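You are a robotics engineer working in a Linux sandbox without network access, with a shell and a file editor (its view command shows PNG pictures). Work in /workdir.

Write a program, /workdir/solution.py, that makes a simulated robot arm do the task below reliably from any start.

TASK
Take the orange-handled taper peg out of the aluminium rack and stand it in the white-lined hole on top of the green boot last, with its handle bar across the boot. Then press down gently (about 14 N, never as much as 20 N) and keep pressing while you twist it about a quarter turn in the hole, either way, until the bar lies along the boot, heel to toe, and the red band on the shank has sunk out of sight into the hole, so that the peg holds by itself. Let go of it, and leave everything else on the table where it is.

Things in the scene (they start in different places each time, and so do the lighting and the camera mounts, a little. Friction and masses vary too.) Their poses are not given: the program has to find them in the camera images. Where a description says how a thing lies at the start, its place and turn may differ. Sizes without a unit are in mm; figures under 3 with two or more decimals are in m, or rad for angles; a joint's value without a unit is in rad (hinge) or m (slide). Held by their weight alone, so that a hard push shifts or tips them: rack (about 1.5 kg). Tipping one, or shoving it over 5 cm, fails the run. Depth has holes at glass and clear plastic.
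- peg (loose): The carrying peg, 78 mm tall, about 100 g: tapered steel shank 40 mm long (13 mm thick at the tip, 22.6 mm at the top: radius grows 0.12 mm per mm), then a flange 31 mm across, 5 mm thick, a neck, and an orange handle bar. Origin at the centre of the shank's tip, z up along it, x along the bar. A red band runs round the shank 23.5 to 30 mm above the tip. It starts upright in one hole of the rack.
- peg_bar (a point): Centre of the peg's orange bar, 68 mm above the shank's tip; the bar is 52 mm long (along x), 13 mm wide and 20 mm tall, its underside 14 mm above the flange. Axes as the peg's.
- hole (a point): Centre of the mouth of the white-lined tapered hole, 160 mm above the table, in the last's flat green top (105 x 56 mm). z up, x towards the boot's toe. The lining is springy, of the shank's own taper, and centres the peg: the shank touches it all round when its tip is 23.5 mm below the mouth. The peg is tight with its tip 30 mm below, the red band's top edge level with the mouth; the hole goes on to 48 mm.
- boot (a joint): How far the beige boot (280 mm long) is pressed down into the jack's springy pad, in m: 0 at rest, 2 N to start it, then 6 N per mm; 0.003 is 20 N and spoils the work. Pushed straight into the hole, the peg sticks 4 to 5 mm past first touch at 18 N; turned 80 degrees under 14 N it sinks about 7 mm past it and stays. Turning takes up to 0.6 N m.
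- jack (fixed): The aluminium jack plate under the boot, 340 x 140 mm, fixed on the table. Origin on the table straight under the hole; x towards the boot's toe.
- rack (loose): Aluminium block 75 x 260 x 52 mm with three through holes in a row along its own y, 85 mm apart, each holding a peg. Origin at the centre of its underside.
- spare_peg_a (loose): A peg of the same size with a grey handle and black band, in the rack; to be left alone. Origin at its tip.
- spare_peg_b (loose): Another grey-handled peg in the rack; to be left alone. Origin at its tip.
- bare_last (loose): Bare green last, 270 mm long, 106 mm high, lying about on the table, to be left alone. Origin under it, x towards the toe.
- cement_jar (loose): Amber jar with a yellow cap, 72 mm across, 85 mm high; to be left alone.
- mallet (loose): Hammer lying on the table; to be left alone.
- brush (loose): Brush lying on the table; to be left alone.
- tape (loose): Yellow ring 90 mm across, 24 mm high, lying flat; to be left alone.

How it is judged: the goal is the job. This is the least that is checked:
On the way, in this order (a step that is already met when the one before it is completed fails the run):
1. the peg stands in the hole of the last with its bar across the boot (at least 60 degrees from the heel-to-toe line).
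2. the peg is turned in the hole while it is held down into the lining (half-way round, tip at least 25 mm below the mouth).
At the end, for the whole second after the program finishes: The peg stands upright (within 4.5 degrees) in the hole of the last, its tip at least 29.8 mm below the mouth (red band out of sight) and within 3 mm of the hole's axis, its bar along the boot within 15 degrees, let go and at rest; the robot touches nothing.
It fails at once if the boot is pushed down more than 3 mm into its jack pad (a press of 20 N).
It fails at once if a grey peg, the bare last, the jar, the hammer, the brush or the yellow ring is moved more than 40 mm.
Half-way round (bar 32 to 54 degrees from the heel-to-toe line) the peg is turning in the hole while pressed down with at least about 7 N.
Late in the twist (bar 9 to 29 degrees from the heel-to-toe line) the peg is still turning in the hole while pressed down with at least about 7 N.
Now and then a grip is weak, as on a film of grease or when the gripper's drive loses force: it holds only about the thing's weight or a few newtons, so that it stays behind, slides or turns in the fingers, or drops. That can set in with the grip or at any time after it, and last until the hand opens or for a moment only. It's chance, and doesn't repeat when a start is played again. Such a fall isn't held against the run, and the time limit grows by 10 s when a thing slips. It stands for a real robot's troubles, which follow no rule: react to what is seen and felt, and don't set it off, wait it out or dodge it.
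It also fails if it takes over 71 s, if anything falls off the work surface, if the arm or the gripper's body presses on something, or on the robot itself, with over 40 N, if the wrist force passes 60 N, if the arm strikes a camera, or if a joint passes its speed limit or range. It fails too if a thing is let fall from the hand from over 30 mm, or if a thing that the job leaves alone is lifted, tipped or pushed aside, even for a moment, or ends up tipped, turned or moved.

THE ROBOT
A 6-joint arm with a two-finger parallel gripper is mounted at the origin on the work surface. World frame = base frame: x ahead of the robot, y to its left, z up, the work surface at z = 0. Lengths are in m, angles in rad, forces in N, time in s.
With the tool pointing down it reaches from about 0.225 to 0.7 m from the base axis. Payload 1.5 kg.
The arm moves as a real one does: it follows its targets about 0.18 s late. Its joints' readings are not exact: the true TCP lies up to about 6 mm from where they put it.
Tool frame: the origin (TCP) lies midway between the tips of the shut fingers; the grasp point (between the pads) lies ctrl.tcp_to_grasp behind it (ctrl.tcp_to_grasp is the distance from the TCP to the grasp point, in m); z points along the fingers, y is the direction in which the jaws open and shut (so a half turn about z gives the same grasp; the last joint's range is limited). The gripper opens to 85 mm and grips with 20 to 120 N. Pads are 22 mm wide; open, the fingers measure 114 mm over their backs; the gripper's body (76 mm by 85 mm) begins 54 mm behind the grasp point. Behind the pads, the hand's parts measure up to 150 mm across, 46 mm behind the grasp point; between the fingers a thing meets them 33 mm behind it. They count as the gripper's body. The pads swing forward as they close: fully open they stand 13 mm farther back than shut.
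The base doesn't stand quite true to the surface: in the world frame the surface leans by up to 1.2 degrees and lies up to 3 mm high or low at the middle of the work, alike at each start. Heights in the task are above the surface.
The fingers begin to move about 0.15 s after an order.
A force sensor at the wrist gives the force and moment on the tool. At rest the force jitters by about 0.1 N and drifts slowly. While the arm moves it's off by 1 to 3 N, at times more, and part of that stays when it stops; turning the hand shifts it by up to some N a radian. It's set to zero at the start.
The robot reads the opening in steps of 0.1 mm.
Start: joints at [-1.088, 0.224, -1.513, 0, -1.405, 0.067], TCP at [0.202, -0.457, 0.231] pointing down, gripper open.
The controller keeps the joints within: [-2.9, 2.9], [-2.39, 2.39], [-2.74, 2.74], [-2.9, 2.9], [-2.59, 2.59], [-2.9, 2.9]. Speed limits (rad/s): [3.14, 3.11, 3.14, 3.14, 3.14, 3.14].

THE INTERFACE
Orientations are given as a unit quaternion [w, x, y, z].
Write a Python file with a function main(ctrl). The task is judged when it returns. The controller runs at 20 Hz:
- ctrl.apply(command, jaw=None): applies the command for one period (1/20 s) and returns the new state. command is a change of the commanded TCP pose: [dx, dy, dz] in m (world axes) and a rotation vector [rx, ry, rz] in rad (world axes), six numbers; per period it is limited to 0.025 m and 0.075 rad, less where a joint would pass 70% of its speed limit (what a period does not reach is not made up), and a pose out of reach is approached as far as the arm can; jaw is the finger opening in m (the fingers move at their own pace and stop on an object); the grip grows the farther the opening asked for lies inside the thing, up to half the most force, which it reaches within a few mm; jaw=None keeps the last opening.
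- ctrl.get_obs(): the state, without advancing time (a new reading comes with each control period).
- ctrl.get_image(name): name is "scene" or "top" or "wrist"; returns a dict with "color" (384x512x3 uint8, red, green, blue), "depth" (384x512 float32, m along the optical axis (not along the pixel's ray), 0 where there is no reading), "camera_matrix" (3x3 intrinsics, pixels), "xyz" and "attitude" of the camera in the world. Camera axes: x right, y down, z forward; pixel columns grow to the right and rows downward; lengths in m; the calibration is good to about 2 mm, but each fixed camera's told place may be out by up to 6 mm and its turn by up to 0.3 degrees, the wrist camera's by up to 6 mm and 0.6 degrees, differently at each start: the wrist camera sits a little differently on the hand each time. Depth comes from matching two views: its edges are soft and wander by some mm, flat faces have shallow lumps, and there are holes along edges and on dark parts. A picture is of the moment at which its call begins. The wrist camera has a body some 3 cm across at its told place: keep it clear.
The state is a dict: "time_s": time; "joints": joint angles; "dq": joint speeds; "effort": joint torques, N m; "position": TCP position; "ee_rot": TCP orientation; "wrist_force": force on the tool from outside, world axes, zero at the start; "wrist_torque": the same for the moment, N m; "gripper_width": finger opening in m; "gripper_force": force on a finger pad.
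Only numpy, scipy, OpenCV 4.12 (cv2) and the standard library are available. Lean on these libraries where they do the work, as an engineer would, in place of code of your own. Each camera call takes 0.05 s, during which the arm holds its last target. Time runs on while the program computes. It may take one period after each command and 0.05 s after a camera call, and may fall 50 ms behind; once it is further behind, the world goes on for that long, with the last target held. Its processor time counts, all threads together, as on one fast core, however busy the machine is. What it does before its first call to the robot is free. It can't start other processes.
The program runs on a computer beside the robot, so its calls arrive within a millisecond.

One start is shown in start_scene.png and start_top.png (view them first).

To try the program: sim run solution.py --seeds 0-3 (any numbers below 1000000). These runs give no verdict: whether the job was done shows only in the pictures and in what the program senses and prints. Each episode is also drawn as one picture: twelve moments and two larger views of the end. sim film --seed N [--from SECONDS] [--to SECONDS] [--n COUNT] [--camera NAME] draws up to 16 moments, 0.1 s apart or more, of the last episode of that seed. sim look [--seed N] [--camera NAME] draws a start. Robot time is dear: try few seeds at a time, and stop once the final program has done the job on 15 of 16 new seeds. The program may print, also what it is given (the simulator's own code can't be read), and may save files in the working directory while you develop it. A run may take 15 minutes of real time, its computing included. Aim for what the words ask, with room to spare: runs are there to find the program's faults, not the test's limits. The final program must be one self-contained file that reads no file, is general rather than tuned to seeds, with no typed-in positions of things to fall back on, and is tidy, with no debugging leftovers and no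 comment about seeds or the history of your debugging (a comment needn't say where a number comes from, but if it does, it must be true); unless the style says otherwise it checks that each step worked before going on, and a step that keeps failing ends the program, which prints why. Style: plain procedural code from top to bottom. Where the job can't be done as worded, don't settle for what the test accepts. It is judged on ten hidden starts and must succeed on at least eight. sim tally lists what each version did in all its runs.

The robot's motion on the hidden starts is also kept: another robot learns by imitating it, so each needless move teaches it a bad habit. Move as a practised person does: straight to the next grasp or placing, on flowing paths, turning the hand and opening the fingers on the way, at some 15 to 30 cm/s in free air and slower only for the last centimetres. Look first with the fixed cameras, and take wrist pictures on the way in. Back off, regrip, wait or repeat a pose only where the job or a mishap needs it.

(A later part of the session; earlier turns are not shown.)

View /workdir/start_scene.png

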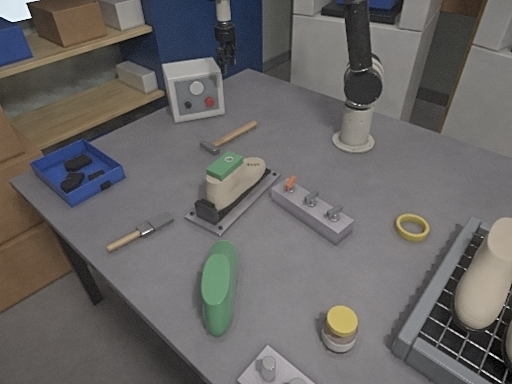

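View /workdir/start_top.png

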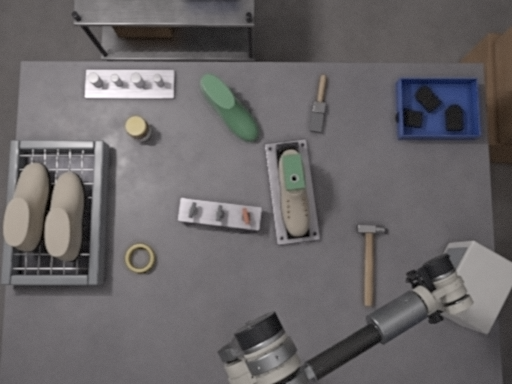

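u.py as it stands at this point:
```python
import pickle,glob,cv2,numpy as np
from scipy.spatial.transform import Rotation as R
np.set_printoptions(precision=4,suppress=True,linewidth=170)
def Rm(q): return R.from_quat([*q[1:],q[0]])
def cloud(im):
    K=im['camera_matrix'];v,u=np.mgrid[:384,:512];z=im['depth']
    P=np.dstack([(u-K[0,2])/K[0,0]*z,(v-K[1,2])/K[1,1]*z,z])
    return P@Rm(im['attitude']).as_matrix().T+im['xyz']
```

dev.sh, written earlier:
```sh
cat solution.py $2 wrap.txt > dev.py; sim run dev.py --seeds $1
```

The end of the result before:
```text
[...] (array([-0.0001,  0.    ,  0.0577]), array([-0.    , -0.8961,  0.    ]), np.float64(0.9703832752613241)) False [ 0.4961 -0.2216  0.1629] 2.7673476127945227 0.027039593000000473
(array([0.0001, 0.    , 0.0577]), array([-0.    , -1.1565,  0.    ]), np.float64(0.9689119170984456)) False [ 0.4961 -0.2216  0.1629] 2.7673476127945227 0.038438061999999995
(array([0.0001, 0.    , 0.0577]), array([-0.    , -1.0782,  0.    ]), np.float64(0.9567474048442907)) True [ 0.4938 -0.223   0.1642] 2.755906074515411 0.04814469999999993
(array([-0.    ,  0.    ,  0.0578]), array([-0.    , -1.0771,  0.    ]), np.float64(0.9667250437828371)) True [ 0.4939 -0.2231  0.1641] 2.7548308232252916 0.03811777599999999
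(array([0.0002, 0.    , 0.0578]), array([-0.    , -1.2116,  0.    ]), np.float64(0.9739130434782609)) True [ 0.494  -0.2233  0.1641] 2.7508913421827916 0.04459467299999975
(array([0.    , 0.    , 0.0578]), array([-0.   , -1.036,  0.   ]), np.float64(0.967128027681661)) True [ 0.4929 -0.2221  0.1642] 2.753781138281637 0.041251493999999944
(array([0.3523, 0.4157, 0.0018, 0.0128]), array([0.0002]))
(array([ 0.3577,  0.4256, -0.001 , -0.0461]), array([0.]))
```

```bash
cd /workdir; bash dev.sh 0-1
```

```text
seed 0: ran (16.3 s)
  peaks (forces smoothed over 0.04 s; joint_speed as a share of its limit): {'wrist_N': 13.12, 'joint_speed': 0.26}
  printed:
    [ 0.004  -0.0006  0.0047] namespace(up=array([-0.0131,  0.0065,  0.9999]), level=np.float64(-0.004978549273733282), mouth=array([ 0.4961, -0.2216,  0.163 ]), boot_yaw=np.float64(2.7393330872688133)) [0.4854 0.2076 0.012 ] 2.7037780051544837
    [0.4907 0.2096 0.0128] -0.48090653208919887 0.9692671394799054
    True namespace(up=array([-0.0131,  0.0065,  0.9999]), level=np.float64(-0.004978549273733282), mouth=array([ 0.4939, -0.2233,  0.1642]), boot_yaw=np.float64(2.75824459626861)) [0.0008 0.     0.052 ] [-0.     -0.2329  0.    ] 0.9721706864564007
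    7.70 d -9.92 lead 7.92 left 90 [-0.2 -0.2 -0.2] [-0.07 -0.16  0.01] [ 0.13 -0.28] 12.1 60
    7.75 d -7.13 lead 6.38 left 90 [-0.1  0.2 -0.5] [-0.08 -0.14  0.  ] [ 0.02 -0.26] 12.1 60
    7.80 d -4.95 lead 5.45 left 90 [-0.3  0.1 -0.2] [-0.06 -0.14  0.01] [-0.1  -0.22] 12.1 60
    7.85 d -3.33 lead 5.08 left 90 [ 0.1  0.3 -0.1] [-0.09 -0.15 -0.  ] [-0.07 -0.25] 12.1 60
    7.90 d -2.01 lead 5.01 left 90 [ 0.2 -0.   0.2] [-0.09 -0.16 -0.  ] [ 0.05 -0.3 ] 12.1 60
    7.95 d -0.78 lead 5.03 left 90 [0.  0.3 0.2] [-0.09 -0.14  0.  ] [ 0.16 -0.35] 12.1 60
    8.00 d 0.47 lead 5.03 left 90 [-0.1  0.   0.1] [-0.09 -0.15 -0.  ] [ 0.21 -0.37] 12.1 60
    8.05 d 1.75 lead 5.00 left 90 [-0.3 -0.1  0.1] [-0.08 -0.16  0.01] [ 0.22 -0.37] 12.1 60
    8.10 d 3.04 lead 4.96 left 90 [ 0.   0.3 -0.1] [-0.08 -0.15  0.01] [ 0.21 -0.37] 12.1 60
    8.15 d 4.33 lead 4.92 left 90 [0.1 0.2 0.2] [-0.08 -0.14  0.  ] [ 0.21 -0.37] 12.1 60
    8.20 d 5.61 lead 4.89 left 90 [-0.3 -0.1  0.1] [-0.09 -0.13  0.  ] [ 0.21 -0.37] 12.1 60
    8.25 d 6.88 lead 4.87 left 90 [-0.2  0.   0.1] [-0.09 -0.14 -0.  ] [ 0.21 -0.37] 12.1 60
    8.30 d 8.15 lead 4.85 left 90 [-0.2 -0.4  0.2] [-0.09 -0.14  0.  ] [ 0.22 -0.38] 12.1 60
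    8.35 d 9.41 lead 4.84 left 90 [-0.  -0.2  0.2] [-0.1  -0.13 -0.01] [ 0.23 -0.39] 12.1 60
    8.40 d 10.67 lead 4.83 left 90 [-0.4 -0.5  0.4] [-0.09 -0.14  0.  ] [ 0.24 -0.4 ] 12.1 60
    8.45 d 11.92 lead 4.83 left 90 [-0.3 -0.2  0.3] [-0.09 -0.14  0.  ] [ 0.25 -0.4 ] 12.1 60
    8.50 d 13.17 lead 4.82 left 90 [-0.4 -0.   0.3] [-0.08 -0.12  0.  ] [ 0.27 -0.41] 12.1 60
    8.55 d 14.43 lead 4.82 left 90 [-0.   0.1  0.1] [-0.09 -0.04  0.01] [ 0.27 -0.42] 12.1 60
    8.60 d 15.68 lead 4.82 left 90 [-0.5  0.   0.3] [-0.06  0.05  0.  ] [ 0.2 -0.4] 12.1 60
    8.65 d 16.93 lead 4.82 left 90 [-0.8 -0.2  0.4] [-0.03  0.14  0.02] [ 0.1  -0.39] 12.1 60
    8.70 d 18.18 lead 3.82 left 90 [-1.4 -0.3  0.7] [-0.03  0.21 -0.01] [ 0.01 -0.37] 12.1 60
    8.75 d 19.37 lead 2.94 left 90 [-1.7  0.1  1.1] [0.01 0.26 0.01] [-0.09 -0.34] 12.1 60
    8.80 d 20.33 lead 2.35 left 90 [-1.7  0.5  1.2] [0.03 0.35 0.  ] [-0.17 -0.32] 12.1 60
    8.85 d 21.00 lead 2.09 left 90 [-2.1  0.6  1.4] [ 0.07  0.44 -0.  ] [-0.21 -0.3 ] 12.1 60
    8.90 d 21.48 lead 2.03 left 90 [-2.8  0.9  1.7] [0.11 0.53 0.  ] [-0.22 -0.3 ] 12.1 60
    8.95 d 21.87 lead 2.05 left 90 [-3.2  0.8  2.1] [0.13 0.63 0.  ] [-0.22 -0.3 ] 12.1 60
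    9.00 d 22.27 lead 2.06 left 90 [-3.9  0.9  2.5] [0.18 0.7  0.01] [-0.22 -0.3 ] 12.1 60
    9.05 d 22.67 lead 2.03 left 90 [-4.   0.9  3. ] [0.19 0.78 0.02] [-0.23 -0.3 ] 12.1 60
    9.10 d 23.08 lead 1.98 left 90 [-4.5  0.9  3.1] [0.21 0.86 0.02] [-0.24 -0.3 ] 12.1 60
    9.15 d 23.48 lead 1.94 left 90 [-4.9  1.2  3.6] [0.23 0.95 0.01] [-0.25 -0.3 ] 12.1 60
    9.20 d 23.86 lead 1.91 left 90 [-5.   1.4  4. ] [0.26 0.99 0.01] [-0.26 -0.29] 12.1 60
    9.25 d 24.22 lead 1.88 left 90 [-5.3  1.4  4.3] [0.27 1.02 0.01] [-0.27 -0.29] 12.1 60
    9.30 d 24.57 lead 1.86 left 90 [-5.4  1.5  4.7] [0.28 1.04 0.01] [-0.3  -0.28] 12.1 60
    9.35 d 24.90 lead 1.84 left 90 [-5.4  1.5  4.8] [0.29 1.04 0.01] [-0.34 -0.27] 12.1 60
    9.40 d 25.21 lead 1.83 left 90 [-5.3  1.7  5. ] [0.3  1.04 0.01] [-0.37 -0.26] 12.1 60
    9.45 d 25.49 lead 1.85 left 90 [-5.5  1.7  5.5] [0.31 1.07 0.02] [-0.39 -0.25] 12.1 60
    9.50 d 25.74 lead 1.88 left 90 [-5.6  1.8  6. ] [ 0.32  1.07 -0.01] [-0.39 -0.25] 12.1 60
    9.55 d 25.96 lead 1.91 left 90 [-5.7  1.8  6.3] [0.33 1.1  0.  ] [-0.39 -0.25] 12.1 61
    9.60 d 26.16 lead 1.95 left 90 [-5.7  1.8  6.9] [0.34 1.12 0.01] [-0.39 -0.25] 12.1 61
    9.65 d 26.35 lead 1.98 left 90 [-5.7  1.8  7.6] [ 0.35  1.13 -0.01] [-0.39 -0.25] 12.1 61
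    9.70 d 26.52 lead 1.99 left 90 [-5.9  1.7  8. ] [ 0.35  1.13 -0.01] [-0.39 -0.25] 12.1 61
    9.75 d 26.68 lead 1.99 left 90 [-5.9  1.8  8.3] [ 0.35  1.15 -0.01] [-0.38 -0.26] 12.1 61
    9.80 d 26.83 lead 2.00 left 90 [-6.1  1.7  8.7] [0.38 1.16 0.  ] [-0.38 -0.26] 12.1 61
    9.85 d 26.96 lead 2.00 left 90 [-6.   1.9  9.1] [0.36 1.16 0.01] [-0.38 -0.26] 12.1 61
    9.90 d 27.09 lead 1.99 left 90 [-5.9  1.9  9.6] [0.37 1.15 0.01] [-0.38 -0.26] 12.1 61
    9.95 d 27.21 lead 1.98 left 90 [-6.1  2.   9.9] [ 0.36  1.16 -0.01] [-0.37 -0.26] 12.1 61
    10.00 d 27.32 lead 1.96 left 90 [-6.   1.9 10.3] [ 0.35  1.14 -0.01] [-0.38 -0.26] 12.1 61
    10.05 d 27.42 lead 1.93 left 90 [-6.   1.8 10.5] [ 0.35  1.14 -0.  ] [-0.37 -0.26] 12.1 61
    10.10 d 27.51 lead 1.91 left 90 [-6.1  1.9 10.7] [0.36 1.14 0.  ] [-0.37 -0.26] 12.1 61
    10.15 d 27.59 lead 1.89 left 90 [-6.   1.9 11.1] [0.37 1.14 0.  ] [-0.37 -0.27] 12.1 61
    10.20 d 27.67 lead 1.86 left 90 [-5.9  2.  11.3] [ 0.37  1.13 -0.01] [-0.37 -0.27] 12.1 61
    10.25 d 27.74 lead 1.84 left 90 [-6.   1.9 11.5] [ 0.37  1.11 -0.01] [-0.37 -0.27] 12.1 61
    10.30 d 27.81 lead 1.80 left 90 [-6.   1.9 11.8] [0.36 1.09 0.01] [-0.37 -0.27] 12.1 61
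    10.35 d 27.87 lead 1.77 left 90 [-5.8  1.8 12. ] [ 0.36  1.11 -0.01] [-0.37 -0.27] 12.1 61
    10.40 d 27.93 lead 1.73 left 90 [-5.8  1.8 12. ] [0.36 1.09 0.01] [-0.37 -0.27] 12.1 61
    10.45 d 27.99 lead 1.71 left 90 [-5.8  1.9 12.3] [ 0.37  1.08 -0.01] [-0.37 -0.27] 12.1 61
    10.50 d 28.04 lead 1.67 left 90 [-5.7  1.9 12.3] [0.34 1.07 0.  ] [-0.38 -0.27] 12.1 61
    10.55 d 28.09 lead 1.64 left 90 [-5.6  1.9 12.6] [ 0.36  1.04 -0.01] [-0.38 -0.27] 12.1 61
    10.60 d 28.13 lead 1.61 left 89 [-5.5  1.9 12.7] [0.34 1.01 0.  ] [-0.38 -0.27] 12.1 61
    10.65 d 28.18 lead 1.57 left 88 [-5.4  1.8 12.9] [ 0.32  1.02 -0.03] [-0.38 -0.27] 12.1 61
    10.70 d 28.22 lead 1.53 left 87 [-5.3  1.6 12.9] [ 0.3   1.02 -0.04] [-0.38 -0.27] 12.1 61
    10.75 d 28.27 lead 1.48 left 85 [-5.   1.6 12.9] [ 0.29  0.99 -0.04] [-0.39 -0.27] 12.1 61
    10.80 d 28.33 lead 1.44 left 83 [-5.4  1.5 12.6] [ 0.28  0.94 -0.07] [-0.39 -0.27] 12.1 61
    10.85 d 28.39 lead 1.40 left 81 [-5.5  1.3 12.1] [ 0.21  0.96 -0.08] [-0.4  -0.26] 12.1 61
    10.90 d 28.45 lead 1.39 left 78 [-5.5  1.  11.6] [ 0.22  0.94 -0.09] [-0.42 -0.27] 12.1 61
    10.95 d 28.52 lead 1.39 left 76 [-4.8  1.2 11.4] [ 0.17  0.91 -0.1 ] [-0.44 -0.26] 12.1 61
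    11.00 d 28.59 lead 1.40 left 74 [-4.4  0.9 11. ] [ 0.15  0.78 -0.12] [-0.48 -0.25] 12.1 61
    11.05 d 28.63 lead 1.45 left 72 [-4.1  0.9 10.6] [ 0.18  0.87 -0.11] [-0.47 -0.24] 12.1 61
    11.10 d 28.71 lead 1.48 left 70 [-4.2  1.1 11. ] [ 0.13  0.88 -0.12] [-0.44 -0.25] 12.1 61
    11.15 d 28.80 lead 1.47 left 68 [-4.9  0.2 10.6] [ 0.12  0.91 -0.09] [-0.44 -0.25] 12.1 61
    11.20 d 28.88 lead 1.49 left 66 [-5.2  0.8 10.6] [ 0.09  0.89 -0.13] [-0.46 -0.24] 12.1 61
    11.25 d 28.96 lead 1.52 left 63 [-5.2  0.8 10.4] [ 0.08  0.91 -0.1 ] [-0.46 -0.24] 12.1 61
    11.30 d 29.04 lead 1.55 left 61 [-4.8  0.5 10.9] [ 0.1   0.91 -0.12] [-0.44 -0.24] 12.1 61
    11.35 d 29.12 lead 1.55 left 59 [-5.1  0.3 11. ] [ 0.04  0.94 -0.14] [-0.42 -0.24] 12.1 61
    11.40 d 29.20 lead 1.55 left 57 [-5.3  0.3 10.9] [-0.07  0.96 -0.15] [-0.41 -0.24] 12.1 61
    11.45 d 29.28 lead 1.56 left 55 [-4.9 -0.5 10.8] [-0.05  0.94 -0.11] [-0.43 -0.24] 12.1 61
    11.50 d 29.35 lead 1.57 left 53 [-4.8 -0.7 10.3] [-0.14  0.91 -0.14] [-0.4  -0.24] 12.1 61
    11.55 d 29.41 lead 1.62 left 51 [-4.7 -0.7 10.1] [-0.1   0.9  -0.11] [-0.44 -0.22] 12.1 61
    11.60 d 29.47 lead 1.67 left 48 [-4.5 -0.3 10.9] [ 0.23  0.87 -0.13] [-0.43 -0.21] 12.1 61
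    11.65 d 29.57 lead 1.65 left 46 [-4.6  1.  11.3] [ 0.19  0.86 -0.16] [-0.45 -0.26] 12.1 61
    11.70 d 29.66 lead 1.62 left 44 [-4.2  0.7 11.8] [ 0.22  0.83 -0.18] [-0.46 -0.3 ] 12.1 61
    11.75 d 29.73 lead 1.60 left 42 [-4.4  0.6 11.6] [ 0.18  0.91 -0.16] [-0.45 -0.29] 12.1 61
    11.80 d 29.79 lead 1.60 left 40 [-4.3  0.1 11.6] [ 0.09  0.89 -0.16] [-0.45 -0.29] 12.1 61
    11.85 d 29.84 lead 1.60 left 38 [-4.3  0.3 11.6] [ 0.15  0.87 -0.14] [-0.42 -0.32] 12.1 61
    11.90 d 29.89 lead 1.60 left 36 [-4.4  0.1 11.7] [ 0.12  0.86 -0.14] [-0.42 -0.31] 12.1 61
    11.95 d 29.95 lead 1.59 left 33 [-3.8  0.1 11.5] [ 0.04  0.9  -0.15] [-0.39 -0.3 ] 12.1 61
    12.00 d 30.00 lead 1.60 left 31 [-3.7 -0.3 11.3] [ 0.02  0.93 -0.14] [-0.41 -0.29] 12.1 61
    12.05 d 30.06 lead 1.60 left 29 [-4.3 -0.5 11.1] [-0.15  0.85 -0.16] [-0.42 -0.26] 12.1 61
    12.10 d 30.10 lead 1.63 left 27 [-3.8 -0.7 11. ] [-0.17  0.84 -0.15] [-0.43 -0.25] 12.1 61
    12.15 d 30.13 lead 1.69 left 25 [-4.  -1.  11.2] [-0.28  1.06 -0.14] [-0.43 -0.23] 12.1 61
    12.20 d 30.19 lead 1.69 left 23 [-4.5 -1.9 11.4] [-0.28  1.04 -0.15] [-0.39 -0.26] 12.1 61
    12.25 d 30.28 lead 1.66 left 20 [-4.8 -1.7 12.1] [-0.33  1.1  -0.11] [-0.41 -0.21] 12.1 61
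    12.30 d 30.34 lead 1.62 left 18 [-5.  -1.3 11.9] [-0.04  0.97 -0.15] [-0.4  -0.21] 12.1 61
    12.35 d 30.40 lead 1.61 left 16 [-4.4 -0.2 11.6] [ 0.03  0.89 -0.15] [-0.38 -0.25] 12.1 61
    12.40 d 30.45 lead 1.61 left 14 [-3.9  0.3 11.8] [-0.18  0.97 -0.15] [-0.38 -0.22] 12.1 61
    12.45 d 30.50 lead 1.61 left 12 [-4.8 -0.9 11.3] [-0.34  1.04 -0.14] [-0.37 -0.23] 12.1 61
    12.50 d 30.54 lead 1.63 left 10 [-5.1 -1.8 12.2] [-0.29  1.01 -0.14] [-0.35 -0.24] 12.1 61
    12.55 d 30.59 lead 1.60 left 8 [-4.4 -1.3 11.9] [-0.26  0.99 -0.07] [-0.33 -0.21] 12.1 61
    12.60 d 30.64 lead 1.60 left 6 [-4.4 -1.  12.3] [-0.43  1.11 -0.15] [-0.27 -0.19] 12.1 61
    12.65 d 30.70 lead 1.56 left 4 [-4.4 -1.6 12.2] [-0.53  1.04 -0.18] [-0.31 -0.17] 12.1 61
    12.70 d 30.76 lead 1.54 left 3 [-4.3 -2.6 12.1] [-0.49  0.91 -0.2 ] [-0.35 -0.15] 12.1 61
    12.75 d 30.78 lead 1.55 left 2 [-3.9 -2.7 11.9] [-0.23  1.04 -0.19] [-0.37 -0.15] 12.1 61
    12.80 d 30.82 lead 1.56 left 1 [-4.9 -1.3 12.6] [-0.29  0.89 -0.19] [-0.37 -0.21] 12.1 61
    12.85 d 30.87 lead 1.53 left 0 [-3.7 -1.3 12.3] [-0.24  0.94 -0.16] [-0.41 -0.2 ] 12.1 61
    12.90 d 30.88 lead 1.55 left 0 [-4.1 -1.3 12.5] [-0.29  0.93 -0.15] [-0.36 -0.19] 12.1 61
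    12.95 d 30.93 lead 1.52 left 0 [-4.  -1.5 12.4] [-0.34  0.99 -0.18] [-0.33 -0.19] 12.1 61
    13.00 d 30.97 lead 1.51 left 0 [-4.1 -2.  12.8] [-0.38  1.02 -0.15] [-0.31 -0.2 ] 12.1 61
    13.05 d 31.00 lead 1.49 left 0 [-4.  -2.1 12.8] [-0.36  0.96 -0.16] [-0.32 -0.2 ] 12.1 61
    13.10 d 31.03 lead 1.48 left 0 [-3.8 -1.9 12.9] [-0.33  0.98 -0.16] [-0.3  -0.19] 12.1 61
    13.15 d 31.05 lead 1.47 left 0 [-3.7 -1.6 12.8] [-0.37  0.96 -0.16] [-0.29 -0.19] 12.1 61
    13.20 d 31.07 lead 1.47 left 0 [-3.7 -1.9 13. ] [-0.34  0.96 -0.18] [-0.28 -0.19] 12.1 61
    13.25 d 31.09 lead 1.46 left 0 [-3.8 -1.7 13.3] [-0.35  0.97 -0.18] [-0.28 -0.19] 12.1 61
    13.30 d 31.11 lead 1.44 left 0 [-3.8 -1.7 13.3] [-0.34  0.97 -0.17] [-0.28 -0.19] 12.1 61
    13.35 d 31.13 lead 1.42 left 0 [-3.8 -1.9 13.1] [-0.36  0.97 -0.17] [-0.28 -0.19] 12.1 61
    13.40 d 31.14 lead 1.42 left 0 [-3.9 -1.8 13.5] [-0.37  0.95 -0.17] [-0.28 -0.19] 12.1 61
    held depth 0.02926898492013641 boot 0.0018774645996806616 [0.0012 0.     0.052 ]
    free depth 0.029199483527404035 -180.72990863053656 [-0.0012  0.     -0.0292]
    d/r_226736880.pkl
seed 1: ran (9.2 s)
  peaks (forces smoothed over 0.04 s; joint_speed as a share of its limit): {'wrist_N': 6.95, 'joint_speed': 0.3}
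  printed:
    [0.0031 0.0054 0.0046] namespace(up=array([-0.0091,  0.0029,  1.    ]), level=np.float64(-0.0031058492542008435), mouth=array([ 0.4127, -0.2901,  0.1615]), boot_yaw=np.float64(-3.002660722898438)) [0.429  0.3305 0.0119] 2.7636891731958357
    [0.4227 0.3312 0.0107] -0.46056481092595586 0.9655172413793104
    Traceback (most recent call last):
      File "/workdir/dev.py", line 437, in main
        try: _main(C())
             ~~~~~^^^^^
      File "/workdir/dev.py", line 383, in main
        print(see_hole(view, cell), cell, held.tip, (FLIP * held.rot).as_rotvec(degrees=True), held.share)
                                          ^^^^^^^^
    AttributeError: 'NoneType' object has no attribute 'tip'
    
    d/r_226732211.pkl
seed 0 drawn, picture: /workdir/pics/film_10_0.png
seed 1 drawn, picture: /workdir/pics/film_10_1.png
2 run
```

View /workdir/pics/film_10_1.png

View /workdir/pics/film_10_0.png

```bash
cd /workdir; cat > lg.py <<'E'
from u import *
import sys
d=pickle.load(open(sys.argv[1],'rb'));a,b,k=map(float,sys.argv[2:5])
for o in [o for o in d['log'] if a<=o['time_s']<=b][::int(k)]: print('%5.2f'%o['time_s'],np.round(o['position']*1000,1),'j6 %.2f'%o['joints'][5],np.round(o['wrist_force'],1),np.round(o['wrist_torque'],2),'%.1f %.0f'%(o['gripper_width']*1000,o['gripper_force']),o['jaw'])
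I=[i['color'][...,::-1] for i in d['ims'][1:]][-12:]
while len(I)%3: I.append(I[0]*0)
cv2.imwrite('a.png',np.vstack([np.hstack(I[j:j+3]) for j in range(0,len(I),3)]))
E
python3 lg.py d/r_226732211.pkl 4 9 2
```

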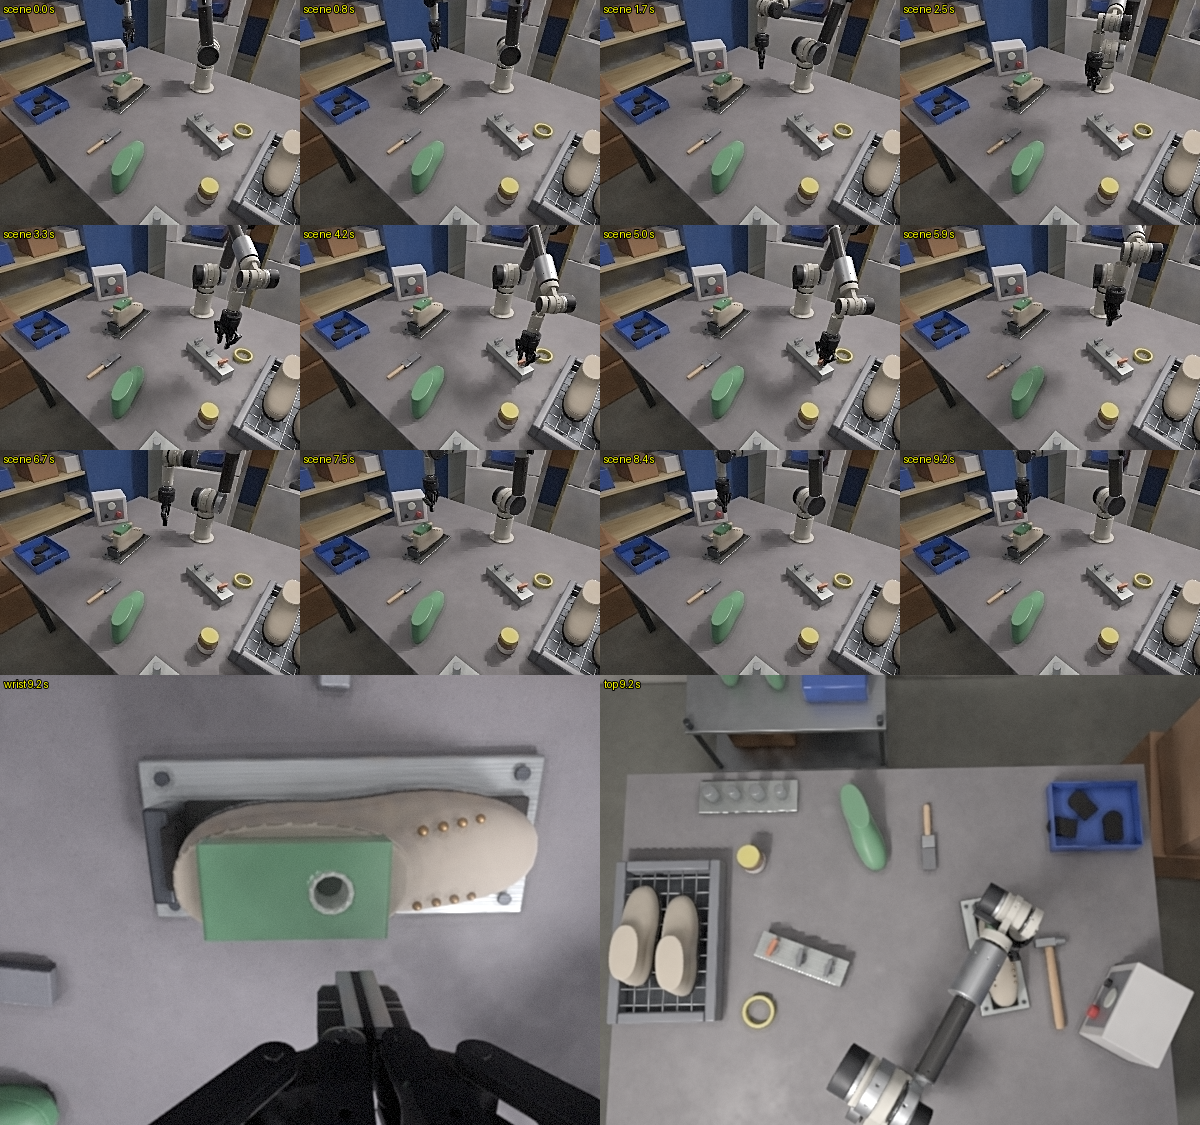

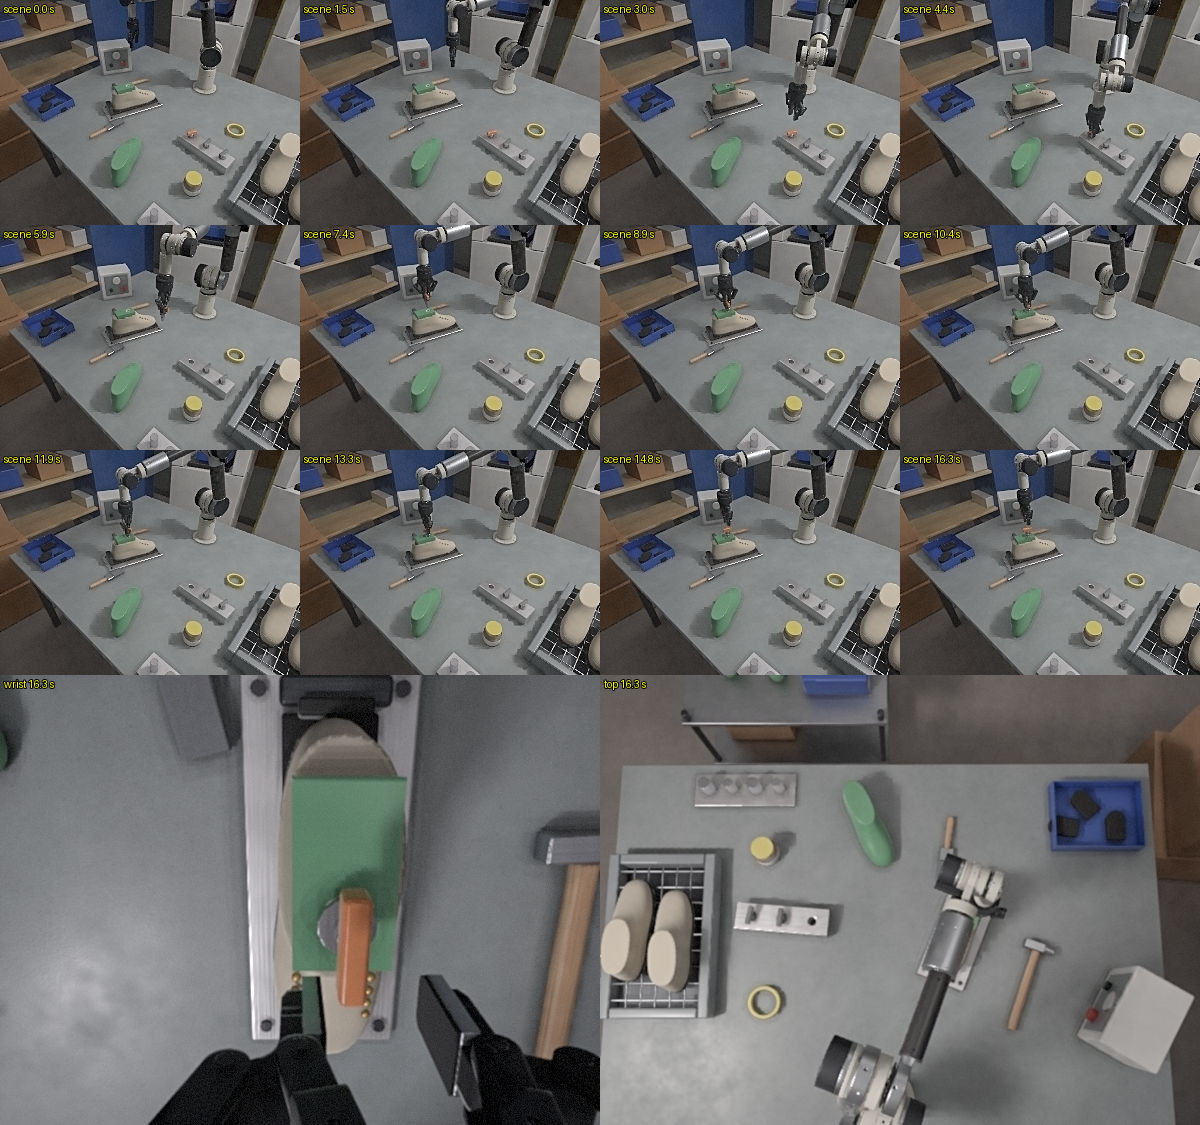

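```text
 4.00 [423.3 331.6  91.9] j6 1.16 [ 1.5  3.2 -0.3] [0.03 0.   0.06] 36.0 0 None
 4.10 [422.8 331.5  81.6] j6 1.18 [ 1.6  3.1 -0.1] [ 0.03 -0.    0.06] 36.0 0 None
 4.20 [422.4 331.3  72.4] j6 1.19 [ 1.7  2.5 -0.1] [ 0.03 -0.01  0.05] 36.0 0 None
 4.30 [422.2 331.1  65.9] j6 1.20 [ 1.9  3.  -0.2] [0.01 0.   0.07] 36.0 0 None
 4.40 [422.2 331.   63.3] j6 1.20 [ 1.5  2.9 -0. ] [0.   0.01 0.05] 36.0 0 None
 4.50 [422.4 331.2  62.8] j6 1.20 [1.7 2.8 0.1] [0.01 0.02 0.06] 36.0 0 0.0
 4.60 [422.5 331.3  62.7] j6 1.20 [ 1.7  2.7 -0.2] [0.03 0.   0.06] 30.0 0 0.0
 4.70 [422.5 331.3  62.6] j6 1.20 [ 1.5  2.6 -0.1] [ 0.01 -0.02  0.05] 15.2 0 0.0
 4.80 [422.7 331.3  62.8] j6 1.20 [0.8 3.3 7.1] [0.14 0.16 0.06] 12.1 61 None
 4.90 [422.7 331.3  62.8] j6 1.20 [0.7 3.2 7.1] [0.15 0.16 0.06] 12.1 61 None
 5.00 [421.9 330.7  62.9] j6 1.20 [ 1.7  2.7 -1.8] [ 0.14 -0.12  0.05] 12.7 18 None
 5.10 [419.8 329.   70.2] j6 1.20 [ 2.6  4.9 -1.2] [ 0.39 -0.17  0.06] 13.8 2 None
 5.20 [420.  329.   87.4] j6 1.20 [ 1.9  3.5 -0.4] [ 0.11 -0.08  0.08] 13.0 2 None
 5.30 [419.8 328.8 109. ] j6 1.21 [ 1.5  2.4 -0.2] [ 0.03 -0.02  0.05] 1.6 0 None
 5.40 [418.7 326.8 134.8] j6 1.22 [ 1.3  2.8 -0.7] [ 0.05 -0.01  0.05] 0.0 0 None
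 5.50 [418.6 319.  162.1] j6 1.23 [1.5 2.8 0.3] [ 0.08 -0.01  0.06] 0.0 0 None
 5.60 [418.8 303.7 186.8] j6 1.24 [ 1.2  3.7 -0.8] [0.05 0.02 0.05] 0.0 0 None
 5.70 [421.1 283.9 209.6] j6 1.24 [1.3 2.6 0.3] [ 0.06 -0.02  0.05] 0.0 0 None
 5.80 [421.1 258.2 224.9] j6 1.24 [1.8 2.4 0. ] [ 0.03 -0.02  0.04] 0.0 0 None
 5.90 [420.8 230.2 235.9] j6 1.24 [ 0.7  2.6 -0. ] [ 0.03 -0.    0.02] 0.0 0 None
 6.00 [420.6 201.3 244.5] j6 1.24 [0.5 0.9 0.6] [ 0.03 -0.    0.03] 0.0 0 None
 6.10 [420.4 171.9 251.4] j6 1.24 [0.9 2.  0.1] [0.04 0.01 0.02] 0.0 0 None
 6.20 [420.2 142.1 257. ] j6 1.23 [0.5 2.2 0.5] [ 0.02 -0.    0.04] 0.0 0 None
 6.30 [419.9 112.2 261.8] j6 1.23 [ 1.3  1.1 -0.4] [ 0.02 -0.01  0.04] 0.0 0 None
 6.40 [419.7  82.2 265.8] j6 1.22 [0.9 2.1 0.6] [0.03 0.   0.01] 0.0 0 None
 6.50 [419.4  52.1 269.3] j6 1.21 [ 0.8  0.3 -0.4] [ 0.01  0.01 -0.  ] 0.0 0 None
 6.60 [419.2  22.  272.3] j6 1.19 [ 0.2  0.8 -0.4] [0.02 0.   0.02] 0.0 0 None
 6.70 [417.9  -8.3 273.7] j6 1.18 [-1.  -1.3  0.9] [ 0.02 -0.01  0.  ] 0.0 0 None
 6.80 [415.4 -38.2 274.4] j6 1.16 [-0.5  0.9 -1.6] [ 0.01  0.01 -0.  ] 0.0 0 None
 6.90 [414.9 -68.  277.7] j6 1.14 [-0.1  0.1 -0.3] [ 0.01 -0.    0.  ] 0.0 0 None
 7.00 [414.7 -97.8 279.3] j6 1.11 [-0.6 -0.2  0.1] [0.01 0.02 0.01] 0.0 0 None
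 7.10 [ 414.3 -127.6  279.8] j6 1.09 [-1.   0.4  0.5] [ 0.    0.02 -0.  ] 0.0 0 None
 7.20 [ 414.  -157.1  279.9] j6 1.06 [-1.4  0.1 -0.3] [-0.02  0.   -0.01] 0.0 0 None
 7.30 [ 413.5 -184.7  279.2] j6 1.03 [-0.9 -1.4 -0.5] [ 0.01  0.03 -0.03] 0.0 0 None
 7.40 [ 412.8 -209.6  277.8] j6 1.00 [-1.  -1.   0.2] [ 0.02  0.   -0.01] 0.0 0 None
 7.50 [ 411.9 -231.3  275.7] j6 0.97 [-0.9 -0.9  0.8] [-0.02  0.01 -0.02] 0.0 0 None
 7.60 [ 410.7 -249.5  272.9] j6 0.94 [-1.  -0.5 -0.1] [-0.01  0.02 -0.02] 0.0 0 None
 7.70 [ 410.6 -264.8  269.2] j6 0.92 [-1.1 -0.9  0.5] [-0.02  0.01 -0.03] 0.0 0 None
 7.80 [ 411.4 -277.3  264.1] j6 0.90 [-1.4 -1.   0.9] [-0.03  0.   -0.01] 0.0 0 None
```

```bash
cd /workdir; cat > lc.py <<'E'
from u import *
import sys
d=pickle.load(open(sys.argv[1],'rb'));a,b,k=map(float,sys.argv[2:5])
o=d['ims'][0]['obs'];p=o['position'].copy();r=Rm(o['ee_rot']);n=0
for o in d['log']:
    p=p+o['cmd'][:3];r=R.from_rotvec(o['cmd'][3:])*r
    if a<=o['time_s']<=b:
        n+=1
        if n%k==0: print('%5.2f'%o['time_s'],np.round(o['position']*1000,2),np.round((p-o['position'])*1000,2),np.round((r*Rm(o['ee_rot']).inv()).as_rotvec()*1000,1),np.round(o['wrist_force'],1),np.round(o['effort'],1))
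E
python3 lc.py d/r_226736880.pkl 7 15 3
```

```text
 7.15 [ 496.58 -221.37  257.11] [ -2.39  -0.18 -12.08] [4.5 4.1 2.6] [ 4.6 -2.7 -0. ] [-5.5 -9.2  2.5  0.8  1.7 -0.5]
 7.30 [ 495.32 -221.74  248.24] [ -1.97  -0.42 -12.13] [3.8 1.9 5.8] [ 4.4 -3.2 -1.2] [-6.  -8.8  5.9  0.7  1.8 -0.4]
 7.45 [ 493.96 -222.23  238.42] [ -0.66  -0.08 -11.32] [ 3.  -0.2  6.9] [ 4.4 -2.7 -1.1] [-5.7 -8.3  6.   0.9  1.7 -0.4]
 7.60 [ 493.63 -222.53  229.17] [ -0.23   0.16 -10.49] [ 2.2 -0.3  4. ] [ 4.6 -2.7 -1.1] [-5.7 -8.5  5.8  0.8  1.8 -0.5]
 7.75 [ 493.39 -222.55  221.16] [ 0.05  0.16 -5.45] [ 1.1 -1.1  1. ] [ 4.2 -2.7 -1.1] [ -5.7 -10.1   7.    0.8   1.6  -0.4]
 7.90 [ 493.61 -222.67  216.99] [-0.12  0.25 -5.03] [ 1.3 -0.4  0.1] [ 4.5 -2.5 -0.7] [-5.7 -9.   5.8  0.8  1.7 -0.4]
 8.05 [ 493.66 -222.69  213.17] [-0.12  0.25 -4.96] [ 1.3 -0.2 -0. ] [ 4.5 -2.5 -1. ] [-5.7 -8.9  5.8  0.8  1.7 -0.5]
 8.20 [ 493.67 -222.7   209.33] [-0.08  0.24 -4.87] [ 1.2 -0.4 -0. ] [ 4.2 -2.8 -0.8] [-5.8 -9.   5.8  0.8  1.7 -0.4]
 8.35 [ 493.7  -222.72  205.54] [-0.06  0.24 -4.84] [ 1.2 -0.4 -0. ] [ 4.1 -3.3 -0.5] [-5.8 -9.   5.7  0.7  1.7 -0.5]
 8.50 [ 493.73 -222.74  201.78] [-0.05  0.23 -4.82] [ 1.1 -0.5 -0. ] [ 4.4 -2.7 -0.8] [-5.9 -8.9  5.8  0.9  1.7 -0.5]
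 8.65 [ 493.51 -222.71  198.03] [ 0.21  0.18 -3.82] [ 0.9 -1.3  0.1] [ 3.1 -3.1 -0.2] [-5.7 -8.8  6.   0.8  2.1 -0.3]
 8.80 [ 493.33 -222.66  195.2 ] [ 0.4   0.12 -2.08] [ 0.6 -1.9  0.1] [ 2.3 -2.2  0.5] [-5.6 -9.1  6.4  0.8  2.5 -0.4]
 8.95 [ 493.31 -222.66  193.94] [ 0.39  0.12 -2.05] [ 0.6 -1.9  0.1] [ 0.6 -1.9  1.6] [-5.5 -8.3  6.2  0.8  2.9 -0.4]
 9.10 [ 493.28 -222.65  192.72] [ 0.36  0.12 -1.94] [ 0.6 -1.9  0.1] [-0.4 -1.6  2.7] [-5.4 -7.9  6.4  0.8  3.4 -0.3]
 9.25 [ 493.23 -222.63  191.63] [ 0.34  0.13 -1.86] [ 0.7 -1.9  0. ] [-1.  -1.2  3.8] [-5.4 -7.4  6.2  0.8  3.6 -0.4]
 9.40 [ 493.15 -222.6   190.71] [ 0.33  0.12 -1.84] [ 0.7 -1.9  0. ] [-1.1 -1.1  4.6] [-5.5 -7.1  6.1  0.9  3.8 -0.5]
 9.55 [ 493.13 -222.6   190.04] [ 0.26  0.14 -1.95] [ 0.8 -1.6 -0. ] [-1.2 -0.9  6. ] [-5.4 -6.4  5.6  0.8  3.7 -0.6]
 9.70 [ 493.12 -222.59  189.52] [ 0.17  0.17 -1.99] [ 0.9 -1.3 -0. ] [-1.5 -1.   7.4] [-5.6 -5.8  5.1  0.8  3.8 -0.4]
 9.85 [ 493.11 -222.59  189.11] [ 0.08  0.19 -1.99] [ 1. -1. -0.] [-1.5 -0.9  8.7] [-5.5 -5.6  4.8  0.9  3.8 -0.4]
10.00 [ 493.1  -222.59  188.78] [-0.02  0.23 -1.94] [ 1.1 -0.8 -0.1] [-1.6 -1.   9.6] [-5.5 -5.6  4.4  0.7  3.9 -0.4]
10.15 [ 493.1  -222.59  188.53] [-0.13  0.26 -1.87] [ 1.2 -0.6 -0.1] [-1.5 -0.8 10.4] [-5.6 -6.1  4.1  0.8  3.8 -0.4]
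10.30 [ 493.09 -222.59  188.33] [-0.23  0.29 -1.78] [ 1.3 -0.5 -0.1] [-1.3 -1.  11.1] [-5.7 -6.9  3.9  0.8  3.7 -0.4]
10.45 [ 493.08 -222.59  188.16] [-0.32  0.32 -1.68] [ 1.3 -0.4 -0.1] [-1.2 -0.8 11.4] [-5.6 -7.5  3.5  0.9  3.7 -0.4]
10.60 [ 493.07 -222.59  188.02] [-0.42  0.36 -1.58] [ 1.1 -0.2 17.1] [-0.9 -0.9 12. ] [-5.7 -8.2  3.3  0.9  3.7 -0.5]
10.75 [ 493.05 -222.58  187.87] [-0.53  0.39 -1.45] [ 0.5  0.3 67.8] [-1.  -1.2 11.7] [-5.8 -9.   3.3  0.7  3.5 -0.6]
10.90 [ 492.95 -222.55  187.68] [-0.6  0.4 -1.4] [ -0.1   0.7 113.4] [-0.7 -1.1 10.5] [-5.7 -9.4  3.6  0.8  3.6 -0.6]
11.05 [ 492.88 -222.53  187.49] [-0.66  0.4  -1.49] [ -0.2   1.1 126.5] [-0.5 -0.7 10.1] [-5.7 -9.6  3.5  0.8  3.2 -0.6]
11.20 [ 492.77 -222.51  187.24] [-0.7   0.39 -1.53] [ -0.2   1.4 129.2] [-2.  -0.4  9.5] [-5.8 -9.3  3.5  0.8  3.2 -0.7]
11.35 [ 492.73 -222.5   187.  ] [-0.81  0.39 -1.56] [ -0.2   1.9 129.8] [-2.7 -0.5 10. ] [-5.8 -9.2  3.4  0.8  3.1 -0.6]
11.50 [ 492.62 -222.49  186.78] [-0.85  0.35 -1.63] [ -0.3   2.2 129.9] [-2.7 -1.   9.1] [-5.8 -9.1  3.2  0.7  3.2 -0.7]
11.65 [ 492.51 -222.59  186.53] [-0.88  0.42 -1.63] [ -0.5   2.7 130.4] [-3.   0.7 10.8] [-5.1 -8.8  3.3  0.6  3.1 -0.8]
11.80 [ 492.46 -222.63  186.35] [-0.96  0.44 -1.61] [ -0.6   3.2 130.5] [-3.7  0.6 10.6] [-5.  -8.9  3.1  0.5  3.  -0.7]
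11.95 [ 492.39 -222.64  186.19] [-1.02  0.42 -1.61] [ -0.8   3.5 130.6] [-3.9  0.1 10.3] [-5.  -8.9  3.   0.4  3.  -0.8]
12.10 [ 492.29 -222.63  186.06] [-1.04  0.36 -1.7 ] [ -1.1   3.7 130.7] [-5.  -0.5 10.2] [-5.1 -8.8  2.6  0.3  3.1 -0.7]
12.25 [ 492.25 -222.67  185.84] [-1.11  0.31 -1.63] [ -1.3   4.1 130.7] [-6.8 -0.9 10.9] [-4.6 -8.7  3.   0.2  3.  -0.6]
12.40 [ 492.2  -222.75  185.69] [-1.18  0.33 -1.63] [ -1.7   4.5 131.1] [-7.3 -0.5 10.3] [-4.8 -8.9  2.7 -0.   2.9 -0.8]
12.55 [ 492.23 -222.78  185.55] [-1.33  0.28 -1.62] [ -1.9   5.  129. ] [-7.6 -0.8 11.3] [-4.8 -9.   2.6 -0.1  2.7 -0.7]
12.70 [ 492.1  -222.81  185.41] [-1.29  0.23 -1.57] [ -1.9   4.8 105. ] [-7.8 -2.7 10.9] [-4.  -9.3  2.4 -0.3  2.9 -0.6]
12.85 [ 492.06 -222.91  185.3 ] [-1.34  0.28 -1.57] [-1.7  4.9 66.4] [-8.6 -1.5 11.5] [-4.4 -9.4  2.1 -0.3  2.7 -0.7]
13.00 [ 492.08 -222.95  185.18] [-1.42  0.28 -1.51] [-1.1  4.9 21.8] [-8.8 -2.5 11.8] [-4.4 -9.7  2.3 -0.4  2.6 -0.6]
13.15 [ 492.1  -222.95  185.11] [-1.51  0.25 -1.49] [-0.8  4.9  6.2] [-8.5 -2.4 12. ] [ -4.6 -10.1   2.1  -0.4   2.7  -0.7]
13.30 [ 492.1  -222.95  185.06] [-1.57  0.22 -1.44] [-0.8  5.   2.8] [-8.7 -2.4 12.1] [ -4.8 -10.3   1.9  -0.4   2.6  -0.7]
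13.50 [ 492.1  -222.95  185.01] [-1.61  0.19 -1.4 ] [-0.8  5.   2. ] [-8.8 -2.3 12.5] [ -4.9 -10.7   1.8  -0.4   2.8  -0.6]
13.65 [ 492.3  -222.9   184.51] [-1.81  0.14 -0.9 ] [-0.7  5.7  0.9] [-5.1 -1.3 -0.7] [ -4.9 -10.7   5.   -0.4   1.5  -0.4]
13.80 [ 491.69 -222.67  183.61] [-1.2  -0.09  0.  ] [-1.2  4.5  0.9] [-5.1 -1.2 -0.1] [ -4.8 -12.3   5.6  -1.    0.8  -0.5]
13.95 [ 491.69 -222.66  183.61] [-1.2  -0.09  0.  ] [-1.2  4.5  0.9] [-5.1 -0.9 -0. ] [ -4.5 -13.8   5.7  -1.7  -0.1  -0.4]
14.10 [ 491.61 -222.91  183.65] [-1.14  0.16  1.46] [-0.4  4.2  0.7] [-5.1 -0.9  0.3] [ -4.3 -15.3   5.7  -1.9  -0.9  -0.4]
14.25 [ 489.95 -222.62  183.68] [ 0.35 -0.04 14.93] [-1.4 -1.3  0.4] [-4.8 -1.  -0. ] [ -4.  -30.4  18.5  -2.   -1.9  -0.4]
14.40 [ 487.72 -221.81  192.71] [ 2.29 -0.71 27.6 ] [-4.5 -9.7  0.4] [-4.8 -1.7 -1. ] [ -3.7 -40.7  23.8  -2.1  -2.1  -0.4]
14.55 [ 489.88 -222.88  216.3 ] [-0.07  0.46 19.33] [-0.3 -0.9  0.3] [-4.9 -1.  -0.1] [ -3.2 -32.1  19.   -1.9  -1.8  -0.4]
14.70 [ 490.02 -223.01  233.2 ] [-0.32  0.64 10.19] [0.8 1.5 0.3] [-5.1 -0.9 -0.2] [ -2.8 -32.   18.9  -1.8  -1.7  -0.4]
14.85 [ 489.88 -222.95  241.67] [-0.17  0.59  1.94] [0.9 1.5 0.4] [-5.2 -1.  -0. ] [ -2.4 -32.2  18.1  -1.9  -1.7  -0.4]
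```

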